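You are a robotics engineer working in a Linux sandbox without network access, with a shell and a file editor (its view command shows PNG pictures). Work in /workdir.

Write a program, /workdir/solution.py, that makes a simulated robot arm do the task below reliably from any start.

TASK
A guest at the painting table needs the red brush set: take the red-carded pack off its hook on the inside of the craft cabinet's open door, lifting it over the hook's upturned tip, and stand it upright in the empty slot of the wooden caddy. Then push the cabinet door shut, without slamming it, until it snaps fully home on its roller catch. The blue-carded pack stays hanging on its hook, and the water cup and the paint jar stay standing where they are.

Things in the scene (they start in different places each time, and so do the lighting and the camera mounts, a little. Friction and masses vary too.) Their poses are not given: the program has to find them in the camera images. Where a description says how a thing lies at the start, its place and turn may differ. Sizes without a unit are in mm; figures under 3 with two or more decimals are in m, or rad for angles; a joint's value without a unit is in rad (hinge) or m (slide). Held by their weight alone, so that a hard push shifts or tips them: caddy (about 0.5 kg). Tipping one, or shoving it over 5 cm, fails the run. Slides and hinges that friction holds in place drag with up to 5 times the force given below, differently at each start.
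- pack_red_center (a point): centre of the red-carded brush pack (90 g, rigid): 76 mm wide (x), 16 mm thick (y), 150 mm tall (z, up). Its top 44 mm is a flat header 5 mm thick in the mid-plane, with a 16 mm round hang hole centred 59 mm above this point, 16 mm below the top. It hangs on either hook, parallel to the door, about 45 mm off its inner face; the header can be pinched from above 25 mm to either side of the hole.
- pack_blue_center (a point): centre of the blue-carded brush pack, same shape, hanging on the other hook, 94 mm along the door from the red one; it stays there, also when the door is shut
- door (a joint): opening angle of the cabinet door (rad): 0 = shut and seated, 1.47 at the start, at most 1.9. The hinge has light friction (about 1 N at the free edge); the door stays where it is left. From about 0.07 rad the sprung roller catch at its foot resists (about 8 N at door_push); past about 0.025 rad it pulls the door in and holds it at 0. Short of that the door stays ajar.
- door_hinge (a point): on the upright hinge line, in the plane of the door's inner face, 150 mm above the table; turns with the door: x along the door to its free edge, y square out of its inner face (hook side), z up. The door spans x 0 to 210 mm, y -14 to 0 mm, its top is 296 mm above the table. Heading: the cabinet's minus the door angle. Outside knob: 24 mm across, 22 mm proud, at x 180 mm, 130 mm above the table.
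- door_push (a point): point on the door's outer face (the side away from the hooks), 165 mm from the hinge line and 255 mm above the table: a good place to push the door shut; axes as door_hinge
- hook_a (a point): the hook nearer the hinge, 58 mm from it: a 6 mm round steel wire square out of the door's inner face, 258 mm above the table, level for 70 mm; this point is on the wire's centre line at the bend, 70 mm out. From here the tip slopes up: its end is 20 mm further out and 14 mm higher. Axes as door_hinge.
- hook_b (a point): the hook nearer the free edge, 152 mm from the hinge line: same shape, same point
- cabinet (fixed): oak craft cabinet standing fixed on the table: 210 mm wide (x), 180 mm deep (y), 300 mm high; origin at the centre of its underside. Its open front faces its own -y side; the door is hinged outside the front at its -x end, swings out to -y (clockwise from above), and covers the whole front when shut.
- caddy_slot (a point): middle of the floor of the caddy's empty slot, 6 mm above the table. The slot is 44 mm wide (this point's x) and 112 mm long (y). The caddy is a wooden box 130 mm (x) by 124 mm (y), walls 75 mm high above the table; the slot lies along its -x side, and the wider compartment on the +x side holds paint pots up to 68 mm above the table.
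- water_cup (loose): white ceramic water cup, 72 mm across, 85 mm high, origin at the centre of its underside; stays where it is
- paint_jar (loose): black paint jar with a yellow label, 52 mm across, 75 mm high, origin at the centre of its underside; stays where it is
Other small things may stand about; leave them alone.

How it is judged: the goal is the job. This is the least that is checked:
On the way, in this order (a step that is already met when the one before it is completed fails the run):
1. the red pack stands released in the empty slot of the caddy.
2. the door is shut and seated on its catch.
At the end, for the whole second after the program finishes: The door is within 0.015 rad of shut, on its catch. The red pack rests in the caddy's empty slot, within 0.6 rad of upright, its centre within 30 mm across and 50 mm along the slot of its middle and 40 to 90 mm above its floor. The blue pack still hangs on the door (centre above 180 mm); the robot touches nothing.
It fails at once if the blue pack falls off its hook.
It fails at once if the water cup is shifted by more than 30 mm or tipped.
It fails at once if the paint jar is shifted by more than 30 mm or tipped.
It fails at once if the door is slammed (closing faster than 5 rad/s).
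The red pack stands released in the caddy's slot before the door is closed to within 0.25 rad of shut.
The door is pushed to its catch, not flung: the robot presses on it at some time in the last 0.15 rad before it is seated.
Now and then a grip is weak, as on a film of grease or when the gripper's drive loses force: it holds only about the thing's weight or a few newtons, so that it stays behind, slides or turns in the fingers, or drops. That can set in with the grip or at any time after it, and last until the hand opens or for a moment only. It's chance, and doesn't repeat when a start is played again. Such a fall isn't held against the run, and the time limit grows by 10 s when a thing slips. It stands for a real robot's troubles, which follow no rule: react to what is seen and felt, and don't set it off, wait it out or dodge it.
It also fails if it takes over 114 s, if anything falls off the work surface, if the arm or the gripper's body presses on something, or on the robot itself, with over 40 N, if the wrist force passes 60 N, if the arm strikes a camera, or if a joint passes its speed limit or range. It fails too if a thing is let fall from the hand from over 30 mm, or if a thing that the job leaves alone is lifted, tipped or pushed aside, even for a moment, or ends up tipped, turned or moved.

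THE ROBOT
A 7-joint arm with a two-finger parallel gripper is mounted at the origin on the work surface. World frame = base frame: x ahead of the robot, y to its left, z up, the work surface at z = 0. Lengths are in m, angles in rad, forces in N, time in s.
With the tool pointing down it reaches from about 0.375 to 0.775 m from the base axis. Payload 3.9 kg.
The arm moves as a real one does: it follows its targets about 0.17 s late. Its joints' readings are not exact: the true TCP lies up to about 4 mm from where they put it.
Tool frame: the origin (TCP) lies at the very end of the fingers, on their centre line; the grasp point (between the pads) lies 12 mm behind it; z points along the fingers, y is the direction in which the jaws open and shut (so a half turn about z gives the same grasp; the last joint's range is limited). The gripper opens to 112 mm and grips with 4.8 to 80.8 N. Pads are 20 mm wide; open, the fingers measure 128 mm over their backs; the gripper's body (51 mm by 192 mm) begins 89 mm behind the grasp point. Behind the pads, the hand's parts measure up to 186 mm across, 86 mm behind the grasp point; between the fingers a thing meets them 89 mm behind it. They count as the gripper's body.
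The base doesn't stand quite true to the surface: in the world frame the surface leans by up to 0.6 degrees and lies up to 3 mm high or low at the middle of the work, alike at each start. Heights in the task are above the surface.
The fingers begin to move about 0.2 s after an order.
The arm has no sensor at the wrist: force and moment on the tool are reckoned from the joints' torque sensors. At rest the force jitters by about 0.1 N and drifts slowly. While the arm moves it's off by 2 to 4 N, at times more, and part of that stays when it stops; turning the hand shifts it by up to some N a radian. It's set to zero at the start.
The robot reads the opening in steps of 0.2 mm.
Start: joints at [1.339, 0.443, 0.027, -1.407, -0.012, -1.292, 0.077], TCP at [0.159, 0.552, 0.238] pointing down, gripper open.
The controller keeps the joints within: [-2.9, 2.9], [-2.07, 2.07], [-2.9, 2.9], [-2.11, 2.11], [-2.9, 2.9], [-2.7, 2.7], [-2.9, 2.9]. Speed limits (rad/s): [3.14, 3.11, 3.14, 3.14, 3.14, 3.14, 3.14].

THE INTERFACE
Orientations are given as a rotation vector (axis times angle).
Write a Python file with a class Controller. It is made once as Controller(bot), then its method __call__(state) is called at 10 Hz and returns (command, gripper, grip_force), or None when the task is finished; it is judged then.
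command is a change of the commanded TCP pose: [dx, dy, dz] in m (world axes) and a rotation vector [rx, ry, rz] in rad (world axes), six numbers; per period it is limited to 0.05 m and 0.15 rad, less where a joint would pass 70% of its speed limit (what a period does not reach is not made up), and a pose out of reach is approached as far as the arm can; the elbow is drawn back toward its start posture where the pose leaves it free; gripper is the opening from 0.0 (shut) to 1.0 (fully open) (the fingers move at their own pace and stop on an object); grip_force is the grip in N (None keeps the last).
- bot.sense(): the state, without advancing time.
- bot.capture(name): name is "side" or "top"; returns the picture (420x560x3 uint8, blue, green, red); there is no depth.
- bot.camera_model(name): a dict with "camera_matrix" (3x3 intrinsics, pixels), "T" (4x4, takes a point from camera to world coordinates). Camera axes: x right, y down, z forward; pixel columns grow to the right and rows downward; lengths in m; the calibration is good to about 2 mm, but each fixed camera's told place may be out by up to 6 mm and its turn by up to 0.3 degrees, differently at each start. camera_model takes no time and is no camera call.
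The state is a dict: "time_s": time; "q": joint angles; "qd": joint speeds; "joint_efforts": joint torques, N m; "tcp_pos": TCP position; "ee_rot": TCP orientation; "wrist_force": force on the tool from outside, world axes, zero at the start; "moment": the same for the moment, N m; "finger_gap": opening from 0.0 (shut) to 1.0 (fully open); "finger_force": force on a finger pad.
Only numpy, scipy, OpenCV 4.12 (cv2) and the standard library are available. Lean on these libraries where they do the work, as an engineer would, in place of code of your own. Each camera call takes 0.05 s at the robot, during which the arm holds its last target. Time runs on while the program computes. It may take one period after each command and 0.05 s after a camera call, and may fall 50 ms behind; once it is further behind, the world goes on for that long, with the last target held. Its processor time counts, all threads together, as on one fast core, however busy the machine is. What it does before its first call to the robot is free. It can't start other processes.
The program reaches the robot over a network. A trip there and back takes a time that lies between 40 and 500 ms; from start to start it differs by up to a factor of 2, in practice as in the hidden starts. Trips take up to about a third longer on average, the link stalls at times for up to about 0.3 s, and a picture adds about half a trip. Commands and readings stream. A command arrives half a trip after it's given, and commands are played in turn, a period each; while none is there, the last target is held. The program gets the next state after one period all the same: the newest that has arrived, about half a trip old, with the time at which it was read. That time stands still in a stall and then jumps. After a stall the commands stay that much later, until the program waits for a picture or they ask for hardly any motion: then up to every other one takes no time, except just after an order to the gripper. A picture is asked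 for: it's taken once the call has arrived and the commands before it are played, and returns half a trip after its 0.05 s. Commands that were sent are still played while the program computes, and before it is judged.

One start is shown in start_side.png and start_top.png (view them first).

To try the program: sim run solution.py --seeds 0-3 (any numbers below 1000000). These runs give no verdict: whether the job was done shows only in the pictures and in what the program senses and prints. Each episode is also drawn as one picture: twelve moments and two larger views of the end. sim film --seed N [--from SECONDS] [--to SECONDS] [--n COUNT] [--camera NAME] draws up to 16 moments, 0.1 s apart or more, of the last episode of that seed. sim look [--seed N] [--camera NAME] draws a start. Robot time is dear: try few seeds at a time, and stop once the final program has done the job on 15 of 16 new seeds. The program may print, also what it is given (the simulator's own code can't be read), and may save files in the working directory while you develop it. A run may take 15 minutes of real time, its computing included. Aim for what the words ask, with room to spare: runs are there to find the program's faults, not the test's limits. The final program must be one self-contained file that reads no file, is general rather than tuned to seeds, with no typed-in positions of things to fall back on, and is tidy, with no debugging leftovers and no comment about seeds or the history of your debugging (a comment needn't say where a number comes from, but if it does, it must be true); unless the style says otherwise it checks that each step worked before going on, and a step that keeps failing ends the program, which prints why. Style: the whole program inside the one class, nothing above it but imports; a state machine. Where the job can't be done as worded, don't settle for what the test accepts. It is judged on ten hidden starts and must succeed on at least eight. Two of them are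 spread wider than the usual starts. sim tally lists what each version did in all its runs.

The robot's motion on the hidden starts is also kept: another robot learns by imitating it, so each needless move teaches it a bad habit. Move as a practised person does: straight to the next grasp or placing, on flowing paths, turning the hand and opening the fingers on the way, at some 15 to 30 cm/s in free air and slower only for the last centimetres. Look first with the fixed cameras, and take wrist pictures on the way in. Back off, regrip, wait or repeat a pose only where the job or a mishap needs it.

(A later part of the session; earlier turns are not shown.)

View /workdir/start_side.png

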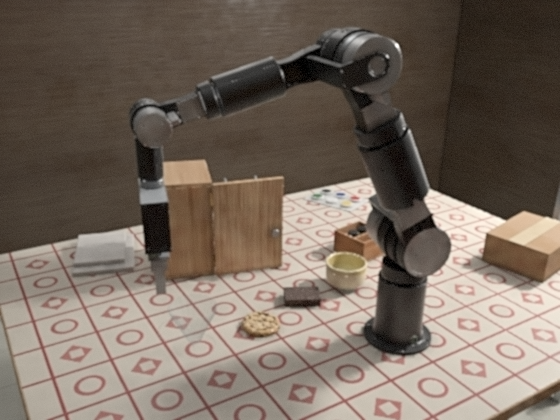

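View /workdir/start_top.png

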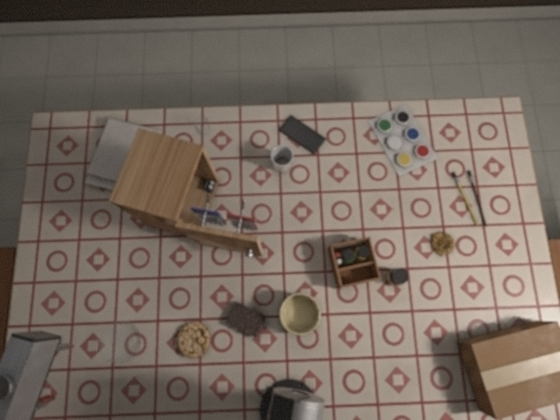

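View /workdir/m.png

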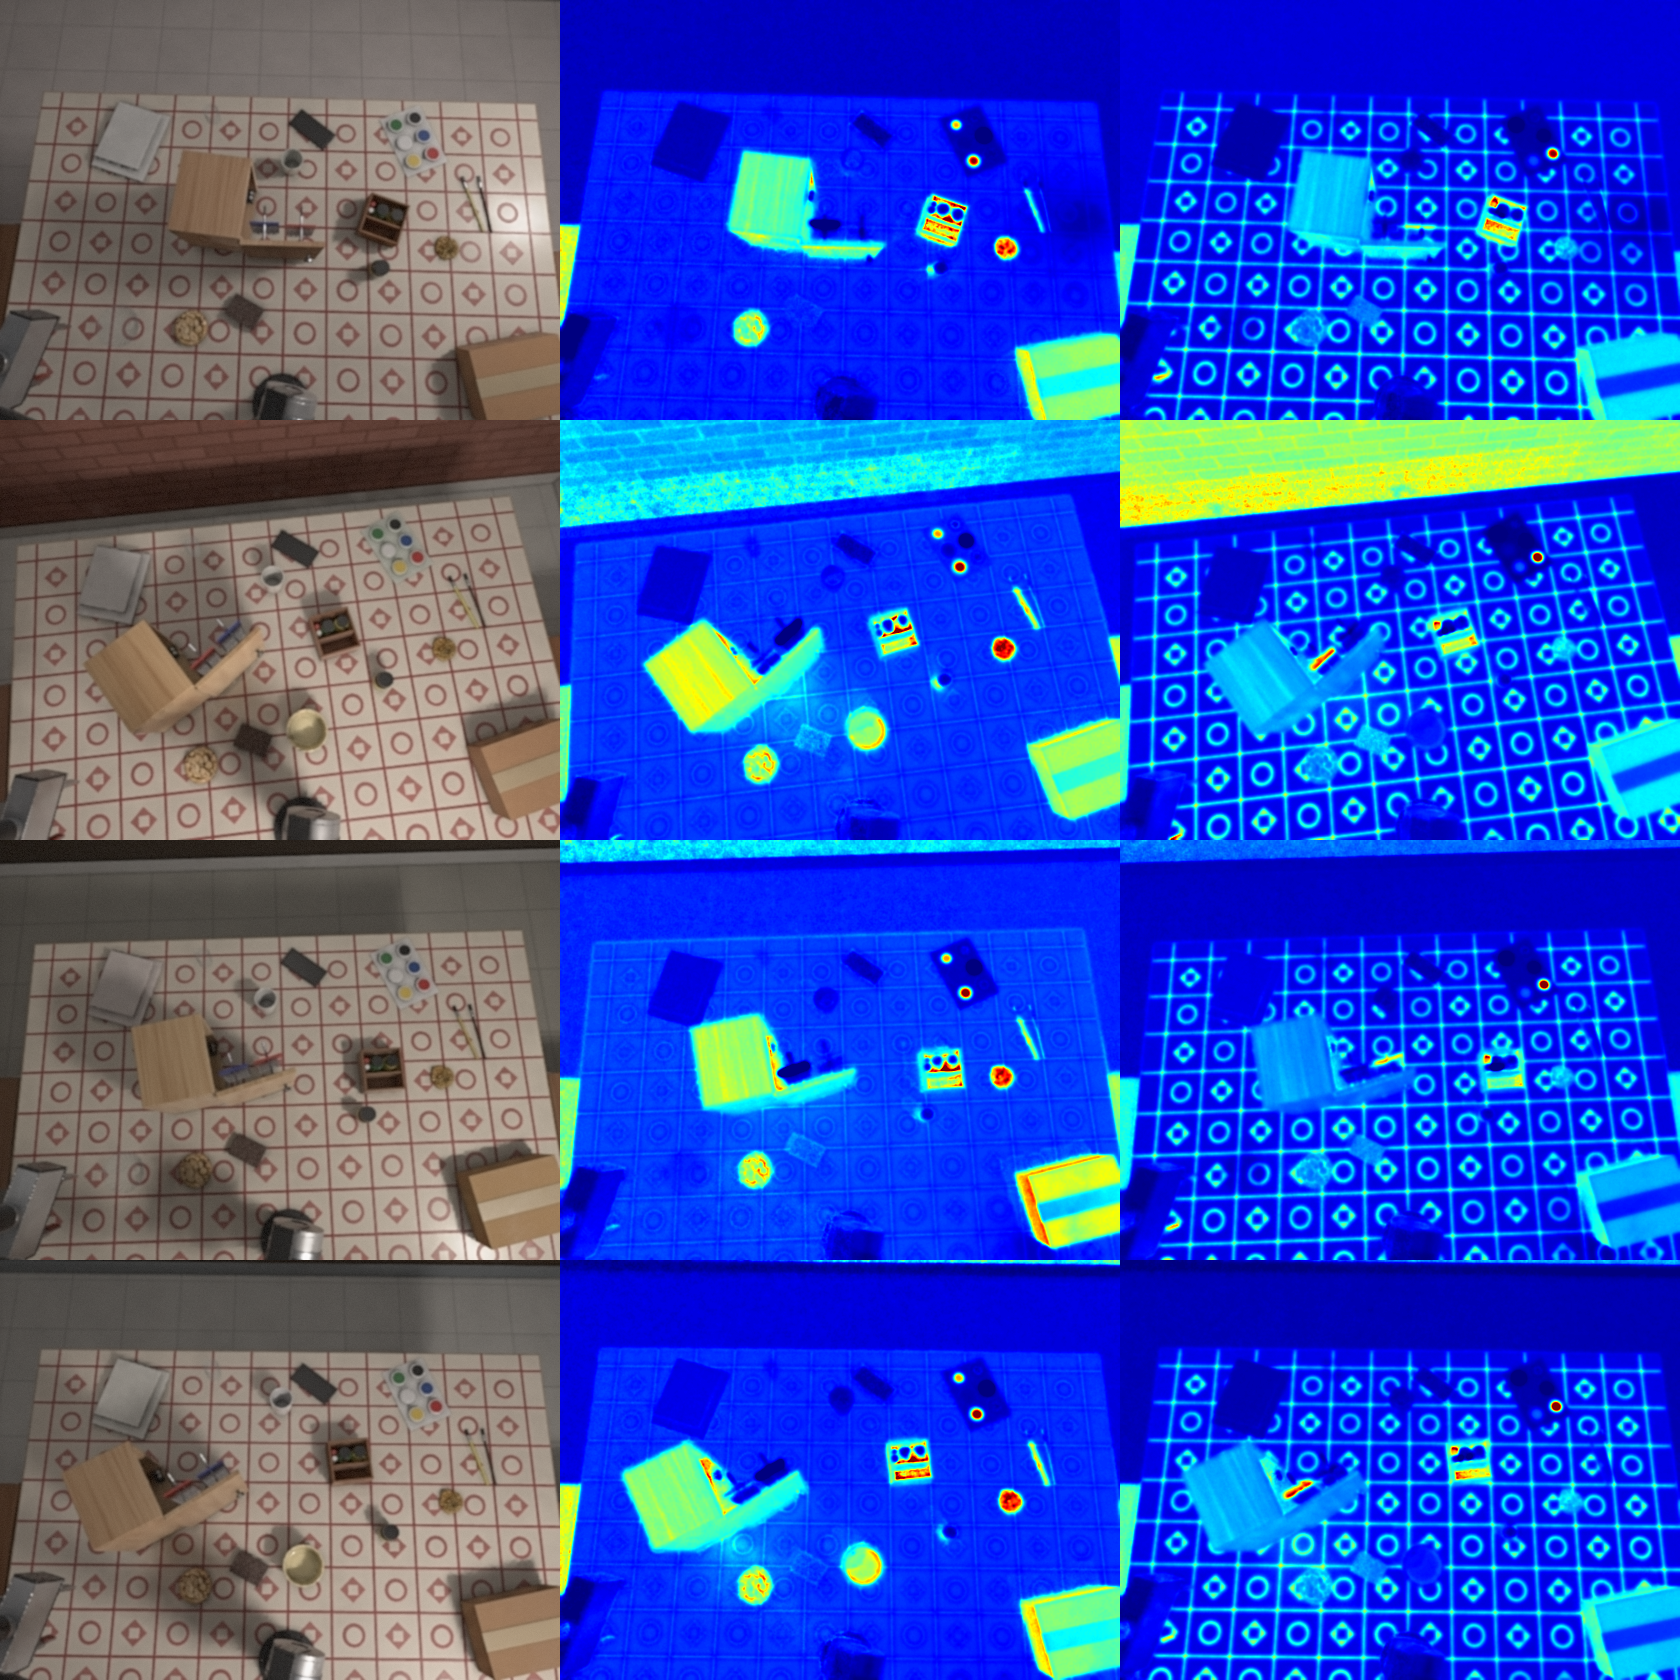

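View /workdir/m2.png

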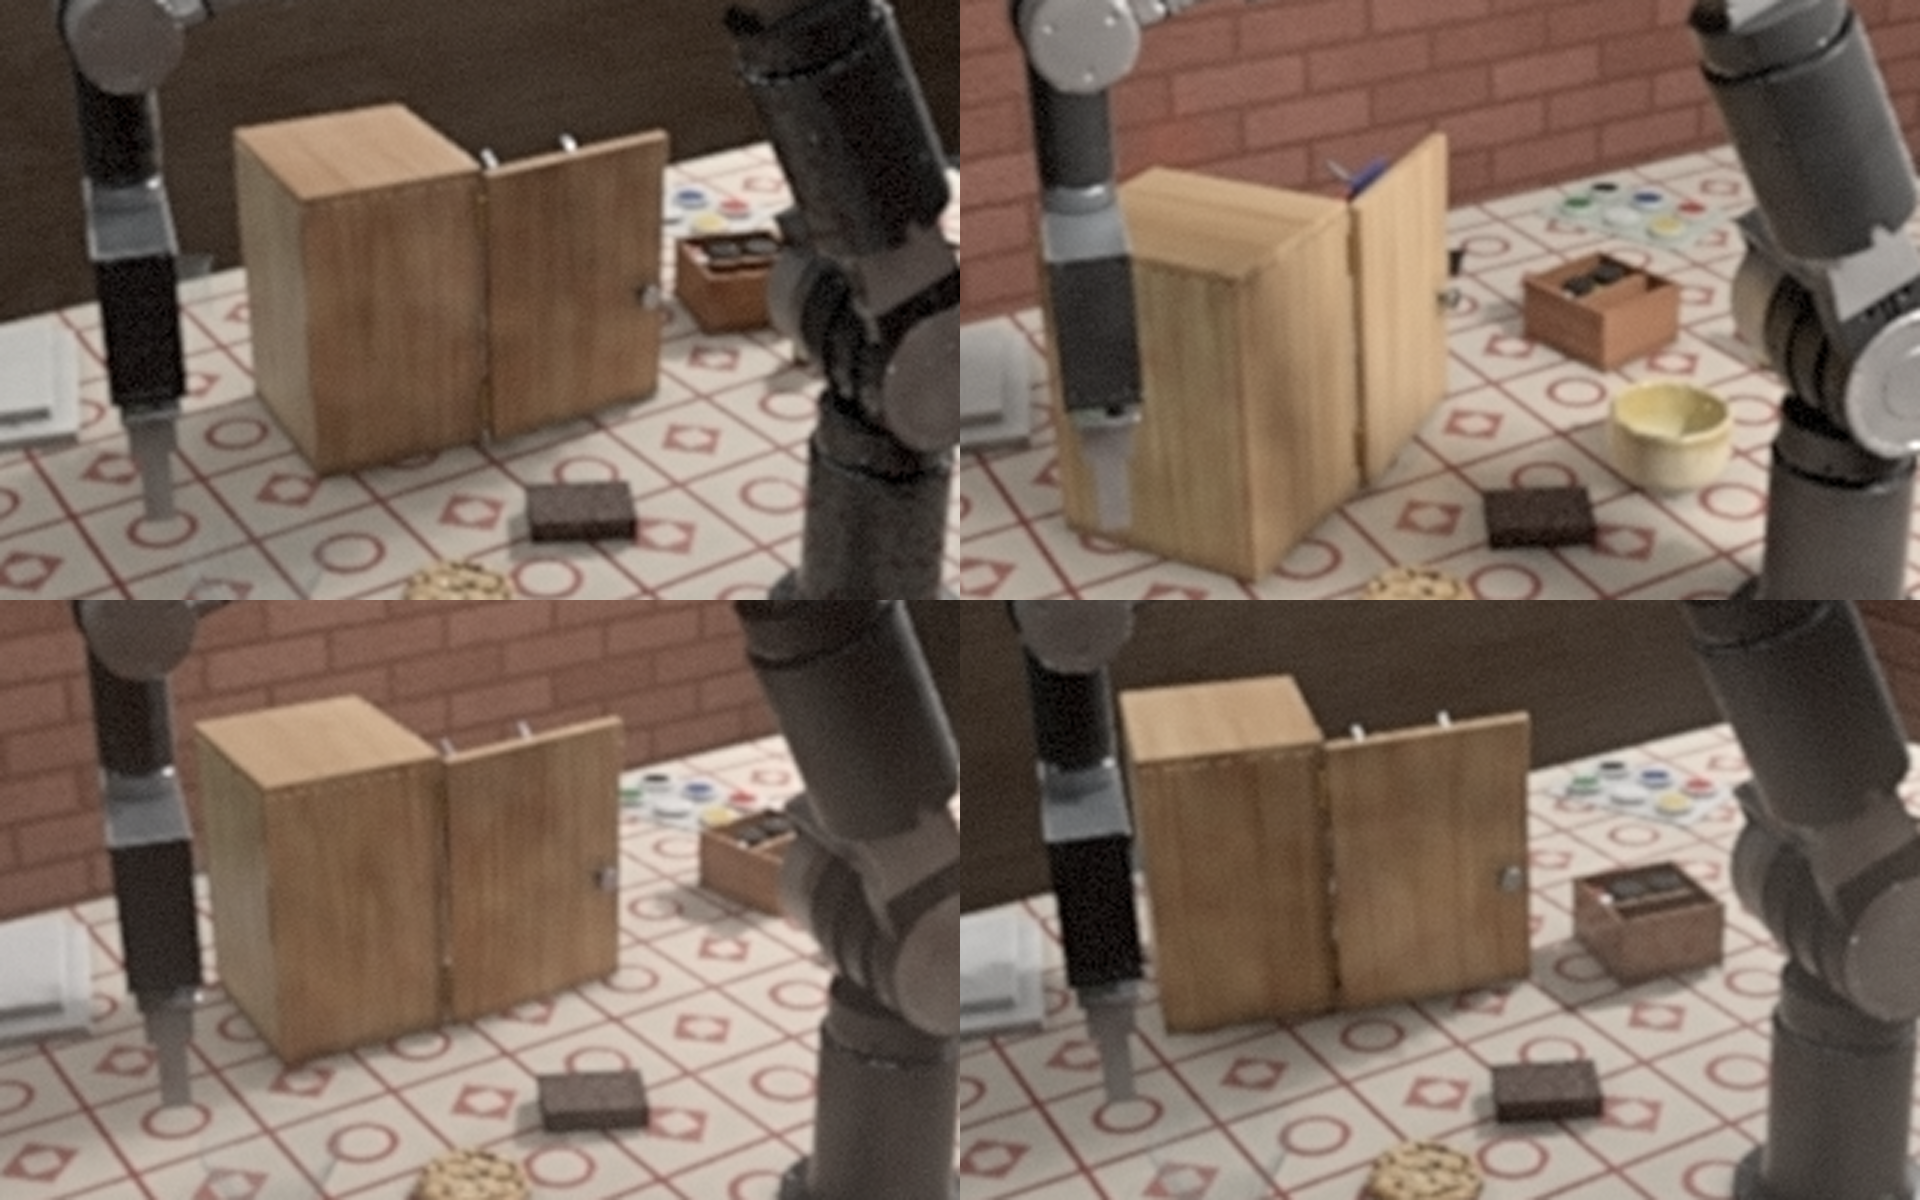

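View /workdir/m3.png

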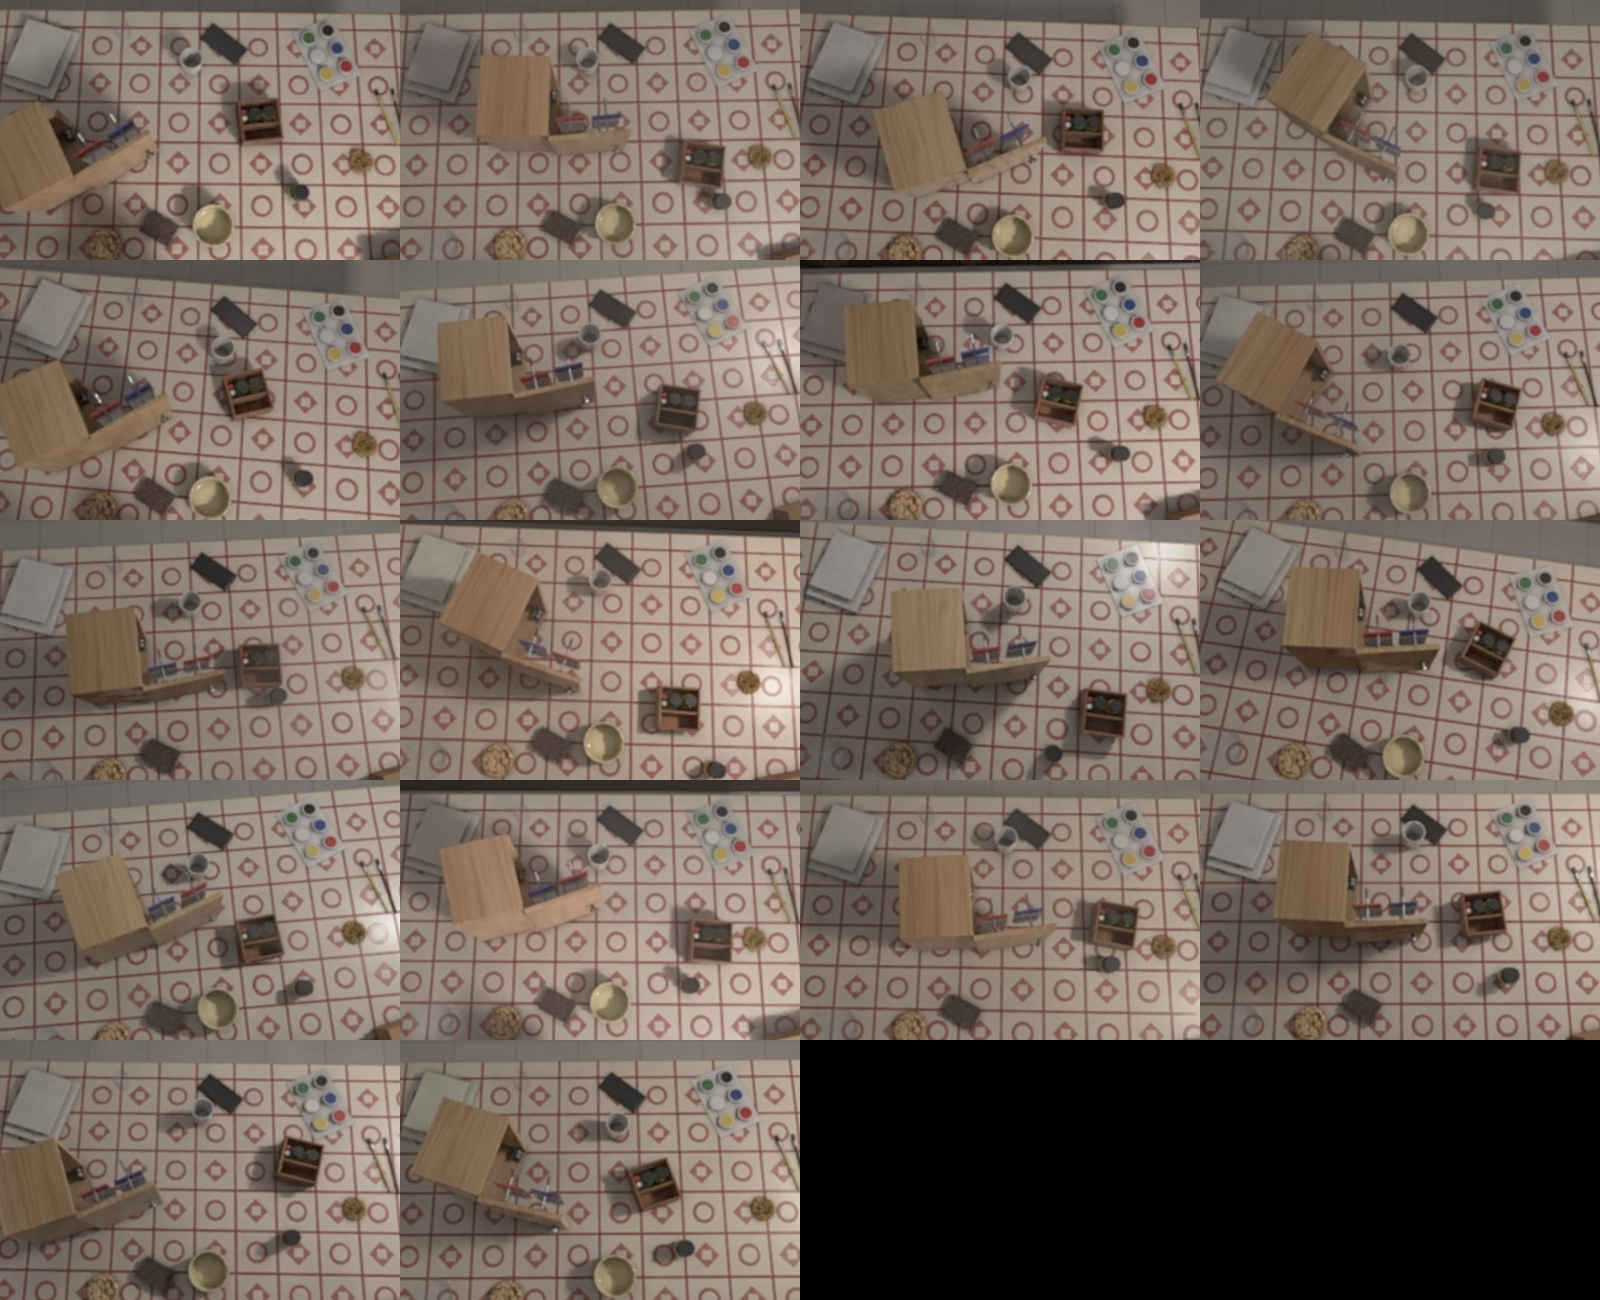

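```bash
cd /workdir; cat > vis.py <<'E'
import itertools
import cv2
import numpy as np
from scipy.optimize import least_squares
from scipy.spatial.transform import Rotation as Rot

class V:
    CABINET = ((-0.105, -0.090, 0.0), (0.105, 0.090, 0.300))
    DOOR = ((0.0, -0.014, 0.004), (0.210, 0.0, 0.296))
    CADDY = ((-0.065, -0.062, 0.0), (0.065, 0.062, 0.075))
    HINGE = np.array((-0.105, -0.092, 0.0))
    AREA = (0.15, 0.90, -0.60, 0.60)

    def __init__(self,d):
        self.K={n:np.array(d[n+'_m']['camera_matrix']) for n in('top','side')}
        self.T={n:np.array(d[n+'_m']['T']) for n in('top','side')}
        self.pic={n:self.balance(n,d[n][0]) for n in('top','side')}

    @staticmethod
    def frame(p, r=(0,0,0)):
        T=np.eye(4); T[:3,:3]=cv2.Rodrigues(np.array(r,float))[0]; T[:3,3]=p; return T
    @staticmethod
    def apply(T,p): return np.asarray(p)@T[:3,:3].T+T[:3,3]
    @staticmethod
    def corners(box): return np.array(list(itertools.product(*zip(*box))))
    def project(self,n,P,T=None):
        T=self.T[n] if T is None else T
        q=(np.asarray(P)-T[:3,3])@T[:3,:3]@self.K[n].T
        return q[...,:2]/q[...,2:]
    def unproject(self,n,uv,z):
        T=self.T[n]; uv=np.asarray(uv,float)
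        ray=np.concatenate([uv,np.ones_like(uv[...,:1])],-1)@np.linalg.inv(self.K[n]).T@T[:3,:3].T
        return T[:3,3]+ray*(z-T[2,3])/ray[...,2:]
    @staticmethod
    def sample(img,uv):
        return cv2.remap(img,uv.astype(np.float32),None,cv2.INTER_LINEAR,borderMode=cv2.BORDER_REPLICATE)
    def grid(self,area,z,step):
        x,y=np.meshgrid(np.arange(area[0],area[1],step),np.arange(area[2],area[3],step))
        return np.dstack([x,y,np.full_like(x,z)])
    def balance(self,n,im):
        im=im.astype(np.float32)
        c=self.sample(im,self.project(n,self.grid((0,0.8,-0.6,0.6),0,0.015))).reshape(-1,3)
        lo,hi=np.percentile(c[:,0],(60,90))
        return im/np.median(c[(c[:,0]>=lo)&(c[:,0]<=hi)],0)
    @staticmethod
    def wood(pic):
        b,g,r=cv2.split(cv2.GaussianBlur(pic,(0,0),0.8))
        return np.clip(((g-b)/(g+0.05)-0.03)/0.07,0,1)
    def frames(self,x,y,yaw,ang,table=np.eye(4)):
        cab=table@self.frame((x,y,0),(0,0,yaw))
        return cab,cab@self.frame(self.HINGE,(0,0,-ang))
    def hull(self,n,T,box):
        uv=self.project(n,self.apply(T,self.corners(box))).astype(np.float32)
        i=cv2.convexHull(uv,returnPoints=False).ravel()
        return i,uv[i]
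    def mask(self,n,parts,scale=1):
        m=np.zeros((420//scale,560//scale),np.uint8)
        for T,box in parts:
            cv2.fillConvexPoly(m,np.int32(((self.hull(n,T,box)[1]+.5)/scale-.5)*16),1,shift=4)
        return m
    def rough_cabinet(self):
        w=self.wood(self.pic['top'])
        g=self.grid(self.AREA,0.3,0.01)
        plan=self.sample(w,self.project('top',g))
        s=cv2.blur(plan,(17,17))-0.7*cv2.blur(plan,(41,41))
        x,y,_=g.reshape(-1,3)[s.argmax()]
        best=(x,y,0,1.47)
        for sc,dys,das in((4,np.arange(-3.1,3.15,0.13),[0]),(2,np.arange(-.15,.16,.05),np.arange(-.4,.41,.1)),(1,(-.025,0,.025),(-.05,0,.05))):
            small=cv2.resize(w,None,fx=1/sc,fy=1/sc,interpolation=cv2.INTER_AREA)-0.5
            pad=8; small=cv2.copyMakeBorder(small,pad,pad,pad,pad,cv2.BORDER_CONSTANT)
            x,y,yaw,ang=best; c=self.project('top',(x,y,0.3)); res=[]
            for dy,da in itertools.product(dys,das):
                m=self.mask('top',zip(self.frames(x,y,yaw+dy,ang+da),(self.CABINET,self.DOOR)),sc)
                u,v,a,b=cv2.boundingRect(m)
                r=cv2.matchTemplate(small[v:v+b+2*pad,u:u+a+2*pad],np.float32(m[v:v+b,u:u+a]),cv2.TM_CCORR)
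                _,val,_,loc=cv2.minMaxLoc(r)
                p=self.unproject('top',c+(np.array(loc)-pad)*sc,0.3)
                res.append((val,2*val/m.sum(),(p[0],p[1],yaw+dy,ang+da)))
            _,q,best=max(res)
        return best,q
    def rough_caddy(self,hide):
        pic=self.pic['top']; step=0.004
        g=self.grid(self.AREA,0.075,step); uv=self.project('top',g)
        feats=[self.sample(f,uv) for f in (self.wood(pic)*(1-hide),np.minimum(pic[...,1],0.8))]
        t=self.grid((-.088,.0881,-.088,.0881),0,step/2)
        def templ(yaw):
            p=t@self.frame((0,0,0),(0,0,yaw))[:3,:3]; x,y=p[...,0],abs(p[...,1])
            box=(abs(x)<.065)&(y<.062); slot=(abs(x+.037)<.022)&(y<.056); pots=(abs(x-.025)<.034)&(y<.056)
            return [cv2.GaussianBlur(np.float32(a),(0,0),1.5)[::2,::2] for a in (box-0.5*pots,1-0.45*box-0.35*(slot|pots))]
        def search(win,yaws):
            res=[]
            for yaw in yaws:
                r=sum(cv2.matchTemplate(f[win],a,cv2.TM_CCOEFF_NORMED) for f,a in zip(feats,templ(yaw)))/2
                _,val,_,(u,v)=cv2.minMaxLoc(r); res.append((val,v+win[0].start,u+win[1].start,yaw))
            return max(res)
        _,v,u,yaw=search(np.s_[0:,0:],np.arange(12)*np.pi/6+0.0)
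        q,v,u,yaw=search(np.s_[max(v-6,0):v+51,max(u-6,0):u+51],np.arange(-np.pi,np.pi,0.07))
        return (*g[v+22,u+22,:2],yaw),q
    def edges(self,n,parts,reach):
        pic=self.pic[n]; f=pic[...,1]-pic[...,0]
        out=[]
        hulls=[self.hull(n,T,b) for T,b in parts]
        offs=np.arange(-reach-1.5,reach+1.51,0.25)
        for k,(T,box) in enumerate(parts):
            idx,uv=hulls[k]; C=self.corners(box)[idx]
            for a,b,ua,ub in zip(C,np.roll(C,-1,0),uv,np.roll(uv,-1,0)):
                L=np.linalg.norm(ub-ua)
                if L<12: continue
                t=(ub-ua)/L; nrm=np.array([t[1],-t[0]])
                for s in np.linspace(6/L,1-6/L,int(L/7)):
                    p=a+s*(b-a); c=self.project(n,self.apply(T,p))
                    if any(j!=k and cv2.pointPolygonTest(h[1],tuple(c+2*nrm),True)>-3 for j,h in enumerate(hulls)): continue
                    prof=self.sample(f,c+offs[None,:,None]*nrm+np.arange(-3,4)[:,None,None]*t).mean(0)
                    gr=np.convolve(prof,np.r_[-np.ones(6),0,np.ones(6)]/6,'valid')
                    i=gr.argmax()
                    if 0<i<len(gr)-1 and gr[i]>0.015:
                        d=offs[i+6]+0.125*(gr[i-1]-gr[i+1])/(gr[i-1]-2*gr[i]+gr[i+1])
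                        out.append((k,*p,*nrm,c@nrm+d))
        return np.array(out)
    def cloth(self):
        step=0.004
        g=self.grid((-0.1,0.9,-0.7,0.8),0,step)
        plans=[cv2.GaussianBlur(self.sample(np.log(self.pic[n][...,1]+.05),self.project(n,g)),(0,0),s) for n,s in(('top',1.0),('side',0.5))]
        A=[];B=[]; h=14;m=7
        for v in range(h+m,g.shape[0]-h-m,20):
            for u in range(h+m,g.shape[1]-h-m,20):
                r=cv2.matchTemplate(plans[1][v-h-m:v+h+m+1,u-h-m:u+h+m+1],plans[0][v-h:v+h+1,u-h:u+h+1],cv2.TM_CCOEFF_NORMED)
                _,val,_,(i,j)=cv2.minMaxLoc(r)
                if val<0.85 or not(0<i<2*m and 0<j<2*m): continue
                G=np.array([r[j,i+1]-r[j,i-1],r[j+1,i]-r[j-1,i]])/2
                xy=(r[j+1,i+1]+r[j-1,i-1]-r[j+1,i-1]-r[j-1,i+1])/4
                H=np.array([[r[j,i+1]+r[j,i-1]-2*val,xy],[xy,r[j+1,i]+r[j-1,i]-2*val]])
                if np.linalg.eigvalsh(H)[1]>-0.02: continue
                d=np.array([i-m,j-m])-np.linalg.solve(H,G)
                A.append(g[v,u]);B.append(g[v,u]+np.r_[d*step,0])
        A,B=self.project('top',A),self.project('side',B)
        ok=np.all((A>20)&(A<(540,400))&(B>20)&(B<(540,400)),1)
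        return A[ok],B[ok]
E
cat > t1.py <<'E'
from vis import *
import pickle,time
np.set_printoptions(precision=1,suppress=True,linewidth=200)
ims=[];allr=[];X=[]
for s in range(30):
    d=pickle.load(open(f'data/s{s}.pkl','rb')); t0=time.process_time(); v=V(d)
    cab,q=v.rough_cabinet(); t1=time.process_time()
    cad,q2=v.rough_caddy(v.mask('top',zip(v.frames(*cab),(v.CABINET,v.DOOR)))); t2=time.process_time()
    A,B=v.cloth()
    T0=dict(v.T)
    sig=np.r_[[.003]*3,[.0025]*3,[.003]*3,[.0025]*3,.002,.006,.006,.005,.005,1,1]
    def build(x):
        e=x[7:]*sig
        for n,c in(('top',e[:6]),('side',e[6:12])): v.T[n]=T0[n]@v.frame(c[:3],c[3:])
        table=v.frame((0.5,0,e[12]),(e[13],e[14],0))@v.frame((-.5,0,0))
        v.HINGE=V.HINGE+(e[15],e[16],0)
        return [*zip(v.frames(*x[:4],table),(v.CABINET,v.DOOR)),(table@v.frame((x[4],x[5],0),(0,0,x[6])),v.CADDY)],table,e
    def res(x,split=False):
        parts,table,e=build(x); Ts=np.array([p[0] for p in parts]); r=[]
        for n,b in zip(E,e[17:]):
            m=E[n]; T=Ts[m[:,0].astype(int)]
            P=np.einsum('nij,nj->ni',T[:,:3,:3],m[:,1:4])+T[:,:3,3]
            r.append(((v.project(n,P)*m[:,4:6]).sum(1)-m[:,6]+b)/0.5)
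        P=v.unproject('top',A,0); z=v.apply(table,P)[:,2:]
        r.append((v.project('side',v.unproject('top',A,z))-B).ravel()/0.3)
        if split: return r
        r=np.concatenate(r)
        return np.r_[r/(1+r*r/4)**.4,x[7:]]
    x=np.r_[cab,cad,sig*0]
    for reach in(7,3,2):
        parts=build(x)[0]; E={n:v.edges(n,parts,reach) for n in('top','side')}
        x=least_squares(res,x,method='lm',max_nfev=300).x
    r=res(x,True); parts,table,e=build(x); X.append(e)
    allr.append(np.c_[v.unproject('top',A,0)[:,:2],r[2].reshape(-1,2)*.3])
    print(s,'%.2f %.2f'%(q,q2),' '.join('%.3f'%a for a in x[:7]),len(A),' '.join('%.2f'%(np.median(abs(a))*k) for a,k in zip(r,(.5,.5,.3))),e*1000,'%.2f %.2f %.2f'%(t1-t0,t2-t1,time.process_time()-t2))
    row=[]
    for n in E:
        im=cv2.resize(d[n][0],None,fx=2,fy=2,interpolation=cv2.INTER_CUBIC)
        for T,b in parts+[(parts[2][0],((-.059,-.056,.075),(-.015,.056,.075)))]: cv2.polylines(im,[np.int32((v.hull(n,T,b)[1]*2+.5)*16)],True,(0,255,0),1,cv2.LINE_AA,4)
        row.append(im[220:660,160:860])
    ims.append(np.hstack(row))
print(np.mean(X,0)*1000);print(np.std(X,0)*1000)
cv2.imwrite('m.png',np.vstack([ims[i] for i in(1,15,20,26)]))
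im=np.full((1000,1500,3),255,np.uint8)
a=np.vstack(allr); keys=np.round(a[:,:2]/.08+.2).astype(int)
for k in np.unique(keys,axis=0):
    m=a[(keys==k).all(1)].mean(0); p=np.array([800-m[1]*1000,900-m[0]*1000]); cv2.arrowedLine(im,tuple(p.astype(int)),tuple((p+m[2:]*100).astype(int)),(0,0,0))
cv2.imwrite('m2.png',im)
E
OMP_NUM_THREADS=1 OPENBLAS_NUM_THREADS=1 python3 t1.py
```

View /workdir/m.png

```text
0 0.90 0.75 0.560 0.193 -0.103 1.474 0.555 -0.305 -0.326 42 0.20 0.19 0.12 [   3.2   -1.1   -1.6    4.7    1.4   -3.    -2.4   -5.7   -5.     4.1    1.    -1.2   -4.    -0.1    0.8   -0.4   -0.1 -270.9 -700.5] 0.07 0.08 0.21
1 0.73 0.84 0.086 -0.616 0.217 1.920 0.545 -0.156 0.170 36 0.25 0.21 0.08 [   1.2   -0.3    1.    -0.6    1.8   -0.2   -0.9   -0.2   -1.2    0.6   -1.4    0.6    0.1    1.8   -1.6    0.     0.  -244.5 -672.4] 0.06 0.08 0.20
2 0.91 0.76 0.541 0.290 -0.021 1.464 0.656 -0.262 -0.102 44 0.26 0.21 0.08 [   1.1   -0.5   -1.6    4.2    1.9   -0.8   -0.7   -1.7   -1.5   -2.2    0.4   -1.9   -1.7    2.3   -4.2   -0.7   -0.1 -211.3 -678.1] 0.06 0.08 0.20
3 0.92 0.79 0.584 0.228 0.189 1.480 0.615 -0.289 -0.351 47 0.27 0.16 0.08 [   0.8   -2.4   -3.6    4.4    1.3    0.8    0.2   -0.3   -2.2   -2.5   -0.2   -1.1   -2.3   -2.5   -2.    -1.8    2.2   20.7 -562.8] 0.06 0.08 0.20
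4 0.88 0.75 0.584 0.233 -0.072 1.467 0.554 -0.343 1.644 46 0.21 0.16 0.07 [   1.6    0.1   -3.1    2.8    0.5   -3.8   -1.9   -1.7   -0.9   -0.4    2.1   -0.3   -2.2    2.1   -1.2    1.6    2.8 -291.4 -359.8] 0.06 0.08 0.27
5 0.85 0.80 0.499 0.282 0.171 1.481 0.499 -0.305 1.594 44 0.46 0.29 0.11 [   3.6    0.8   -4.4    4.5   -2.2   -2.2   -4.1   -1.5   -1.    -0.6    0.5   -4.5   -2.6   -1.7    0.3    4.3    5.8  403.2 -905.4] 0.06 0.08 0.48
6 0.80 0.79 0.504 0.270 0.298 1.464 0.488 -0.192 0.093 27 0.22 0.23 0.06 [  -0.5   -1.3   -3.     1.7   -1.2    3.1    0.7    1.5    0.3   -2.2   -0.9   -2.8   -0.8   -0.3   -3.4   -0.6    1.1  -83.5 -865.6] 0.07 0.09 0.23
7 0.91 0.81 0.659 0.255 -0.304 1.470 0.462 -0.145 -0.190 46 0.24 0.21 0.08 [  -0.6   -2.7   -5.5    3.6    1.7    1.1    1.2   -2.4   -1.7    0.     0.2   -0.6   -3.9    0.2   -2.7   -0.3    1.   162.1 -743.8] 0.07 0.08 0.19
8 0.79 0.79 0.479 0.303 0.191 1.480 0.612 -0.281 0.261 39 0.28 0.22 0.10 [   3.4   -1.5   -3.5    3.7    2.5   -1.4   -2.5   -2.2   -3.5    0.1   -1.3   -0.7   -3.1   -1.2   -0.9   -1.3    1.5 -129.6 -618.1] 0.06 0.08 0.25
9 0.91 0.80 0.604 0.279 0.377 1.488 0.498 -0.355 -0.169 45 0.31 0.34 0.11 [   1.7    0.2   -2.6    3.2    0.1   -3.5   -1.8   -5.7   -2.8    4.3    2.3   -1.2   -3.9    0.4   -1.3    1.8    4.4  266.4 -721.2] 0.07 0.09 0.32
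10 0.89 0.75 0.518 0.371 0.161 1.457 0.515 -0.350 -0.205 43 0.27 0.18 0.08 [  -1.3   -2.    -3.     4.8    2.6   -0.7    1.8   -3.2   -1.6   -0.8    1.9    0.1   -3.1    3.3   -0.8   -1.6   -0.5 -230.1 -584.1] 0.06 0.08 0.24
11 0.89 0.74 0.521 0.399 0.161 1.444 0.499 -0.327 1.913 49 0.25 0.25 0.06 [   0.6   -3.4   -0.8    2.9   -1.    -0.2    1.2    1.7   -2.5   -1.7    2.4   -1.3   -0.3    0.6   -1.2    0.1    1.3 -120.5 -222.1] 0.07 0.08 0.30
12 0.87 0.82 0.086 -0.618 0.214 46.662 0.584 -0.180 0.079 34 0.26 0.14 0.06 [  -0.4   -0.1   -1.2   -0.6    0.5   -3.4    0.2    0.8    0.7   -1.4    2.7    2.3   -0.1    1.5   -2.3   -1.8    4.9  168.2 -442.5] 0.06 0.09 1.37
13 0.83 0.78 0.612 0.222 -0.023 1.478 0.451 -0.313 -0.189 41 0.27 0.19 0.12 [   3.2   -1.5   -3.     0.9    3.5   -1.8   -2.3   -3.    -4.     3.3   -1.7    1.3   -3.4    1.6   -0.2   -1.4   -0.1 -141.1 -729.2] 0.06 0.08 0.24
14 0.77 0.79 0.504 0.211 0.352 1.494 0.598 -0.239 -0.009 36 0.27 0.18 0.08 [   2.1   -2.    -1.2    2.6    0.7   -1.    -0.8    0.    -2.8   -1.     0.7   -1.1   -1.2    1.    -3.9    4.2    2.   606.7 -386.5] 0.06 0.08 0.25
15 0.82 0.79 0.667 0.208 -0.514 1.470 0.475 -0.317 -0.108 44 0.26 0.26 0.10 [   0.6   -2.9   -3.1    2.7    3.5    0.5    0.6   -2.7   -3.5    1.3   -0.8    0.9   -3.3    2.4   -1.4   -0.2   -2.6  113.1 -639.9] 0.07 0.08 0.27
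16 0.95 0.78 0.445 0.394 0.521 1.471 0.595 -0.142 0.330 30 0.31 0.26 0.12 [   1.6   -2.6   -3.3    5.     0.9   -0.6   -0.2   -0.2   -2.6   -2.4    1.1   -1.5   -2.2   -2.1   -0.8   -1.     0.4   -3.3 -615.9] 0.07 0.08 0.23
17 0.81 0.69 0.625 0.313 0.050 1.433 0.495 -0.251 -0.233 45 0.27 0.23 0.07 [   1.5   -2.4   -3.5    4.6    2.9   -1.    -0.6   -0.9   -2.6   -2.    -0.1    0.2   -2.6    1.9    0.4   -6.5   -2.  -296.  -746.3] 0.06 0.08 0.21
18 0.89 0.83 0.649 0.298 0.094 1.467 0.525 -0.193 -0.262 49 0.24 0.28 0.08 [   1.7   -2.    -7.6    3.3    0.1   -0.8   -1.2   -1.3   -2.     0.4    0.4   -2.    -4.4    1.9   -2.1   -1.3   -0.1  -21.1 -752. ] 0.06 0.08 0.21
19 0.87 0.28 0.620 0.326 -0.503 1.459 0.694 0.024 2.178 43 0.28 0.27 0.05 [ -0.3  -0.9  -0.1  -1.9   0.2   0.6   0.7   0.5  -0.4   1.   -0.1   0.6  -0.    1.4  -4.4   2.2   6.  -24.3 106.9] 0.07 0.08 0.24
20 0.94 0.73 0.544 0.237 0.076 1.485 0.531 -0.205 -1.582 45 0.21 0.16 0.09 [   0.7   -3.8   -2.4    5.1    0.3    0.2    0.9   -1.5   -4.    -0.5    1.5   -1.5   -2.7   -1.    -2.7   -0.1    2.3  -71.  -577.2] 0.06 0.08 0.20
21 0.77 0.78 0.638 0.271 -0.404 1.450 0.386 -0.271 -0.073 42 0.31 0.24 0.10 [   3.1    0.4   -1.1    1.9    4.6   -1.6   -2.8   -5.2   -3.4    2.8   -2.5    0.5   -3.1    1.5   -3.3   -2.4   -1.3  -39.  -787.1] 0.07 0.08 0.35
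22 0.85 0.80 0.545 0.181 0.116 1.464 0.381 -0.324 -0.082 34 0.27 0.17 0.06 [   1.3   -0.9   -0.6    1.4    0.5   -1.4   -0.6   -0.9   -1.8    0.6    1.    -0.5   -1.     2.7   -1.2    1.5    0.2 -253.1 -654.7] 0.06 0.08 0.22
23 0.92 0.75 0.608 0.220 0.113 1.465 0.626 -0.254 -0.332 42 0.20 0.15 0.06 [   0.7   -0.4   -2.5    1.2   -0.2   -4.3   -0.6   -1.5   -1.     0.9    3.5    1.2   -1.9    0.5   -0.3   -0.8    1.1 -285.5 -629.8] 0.06 0.08 0.20
24 0.88 0.29 0.559 0.247 0.278 1.462 0.810 -0.060 1.128 41 0.35 0.44 0.14 [  -0.     2.6    4.4    0.3    1.5   -1.6   -0.7    0.1    1.6   -3.9    0.3    0.2    2.4    1.9   -7.4    0.1    8.6 -114.5  565.8] 0.06 0.07 0.52
25 0.86 0.76 0.583 0.303 0.259 1.482 0.461 -0.347 -1.662 59 0.41 0.37 0.08 [  -1.    -0.3   -5.3    3.5   -0.     3.1    0.4   -0.4    1.1   -2.3   -1.6   -3.1   -2.3    1.7   -0.2    0.2    3.7  358.4 -219.6] 0.06 0.08 0.35
26 0.82 0.80 0.556 0.176 0.061 1.459 0.529 -0.344 -0.184 45 0.20 0.17 0.09 [   2.5   -2.    -4.1    5.5    1.5   -2.9   -1.5   -1.1   -3.    -2.1    1.9   -1.7   -2.9    3.1   -2.3   -0.5    0.  -186.9 -702.5] 0.06 0.08 0.21
27 0.92 0.77 0.586 0.234 -0.049 1.465 0.546 -0.260 0.076 44 0.21 0.17 0.11 [   1.4    0.    -4.8    3.7    0.1    1.4   -1.7   -2.8   -1.     0.6   -1.9   -3.4   -3.4   -1.3   -1.1   -1.6   -0.4 -170.2 -694.8] 0.06 0.08 0.20
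28 0.80 0.70 0.478 0.424 0.339 1.465 0.618 -0.325 -0.250 29 0.17 0.21 0.11 [   1.    -1.5   -2.     3.8    1.2    2.6   -0.3   -2.7   -2.7    0.9   -2.1   -2.5   -2.6   -2.4   -0.6   -1.9    0.6 -334.1 -784.5] 0.06 0.08 0.18
29 0.77 0.82 0.604 0.348 -0.349 1.445 0.548 -0.168 0.279 41 0.42 0.21 0.09 [   0.    -1.6   -5.6    5.2    1.7    2.5   -0.    -5.3   -2.6    2.3   -1.9   -2.6   -5.2    0.8   -0.1    0.6   -1.1  292.7 -711.3] 0.07 0.08 0.30
[   1.2   -1.2   -2.6    2.9    1.1   -0.7   -0.7   -1.6   -1.9   -0.1    0.3   -0.9   -2.3    0.7   -1.7   -0.3    1.4  -37.7 -567.8]
[  1.3   1.4   2.2   1.9   1.4   2.    1.4   1.9   1.5   2.    1.6   1.5   1.6   1.6   1.7   2.    2.5 234.1 296.3]
```

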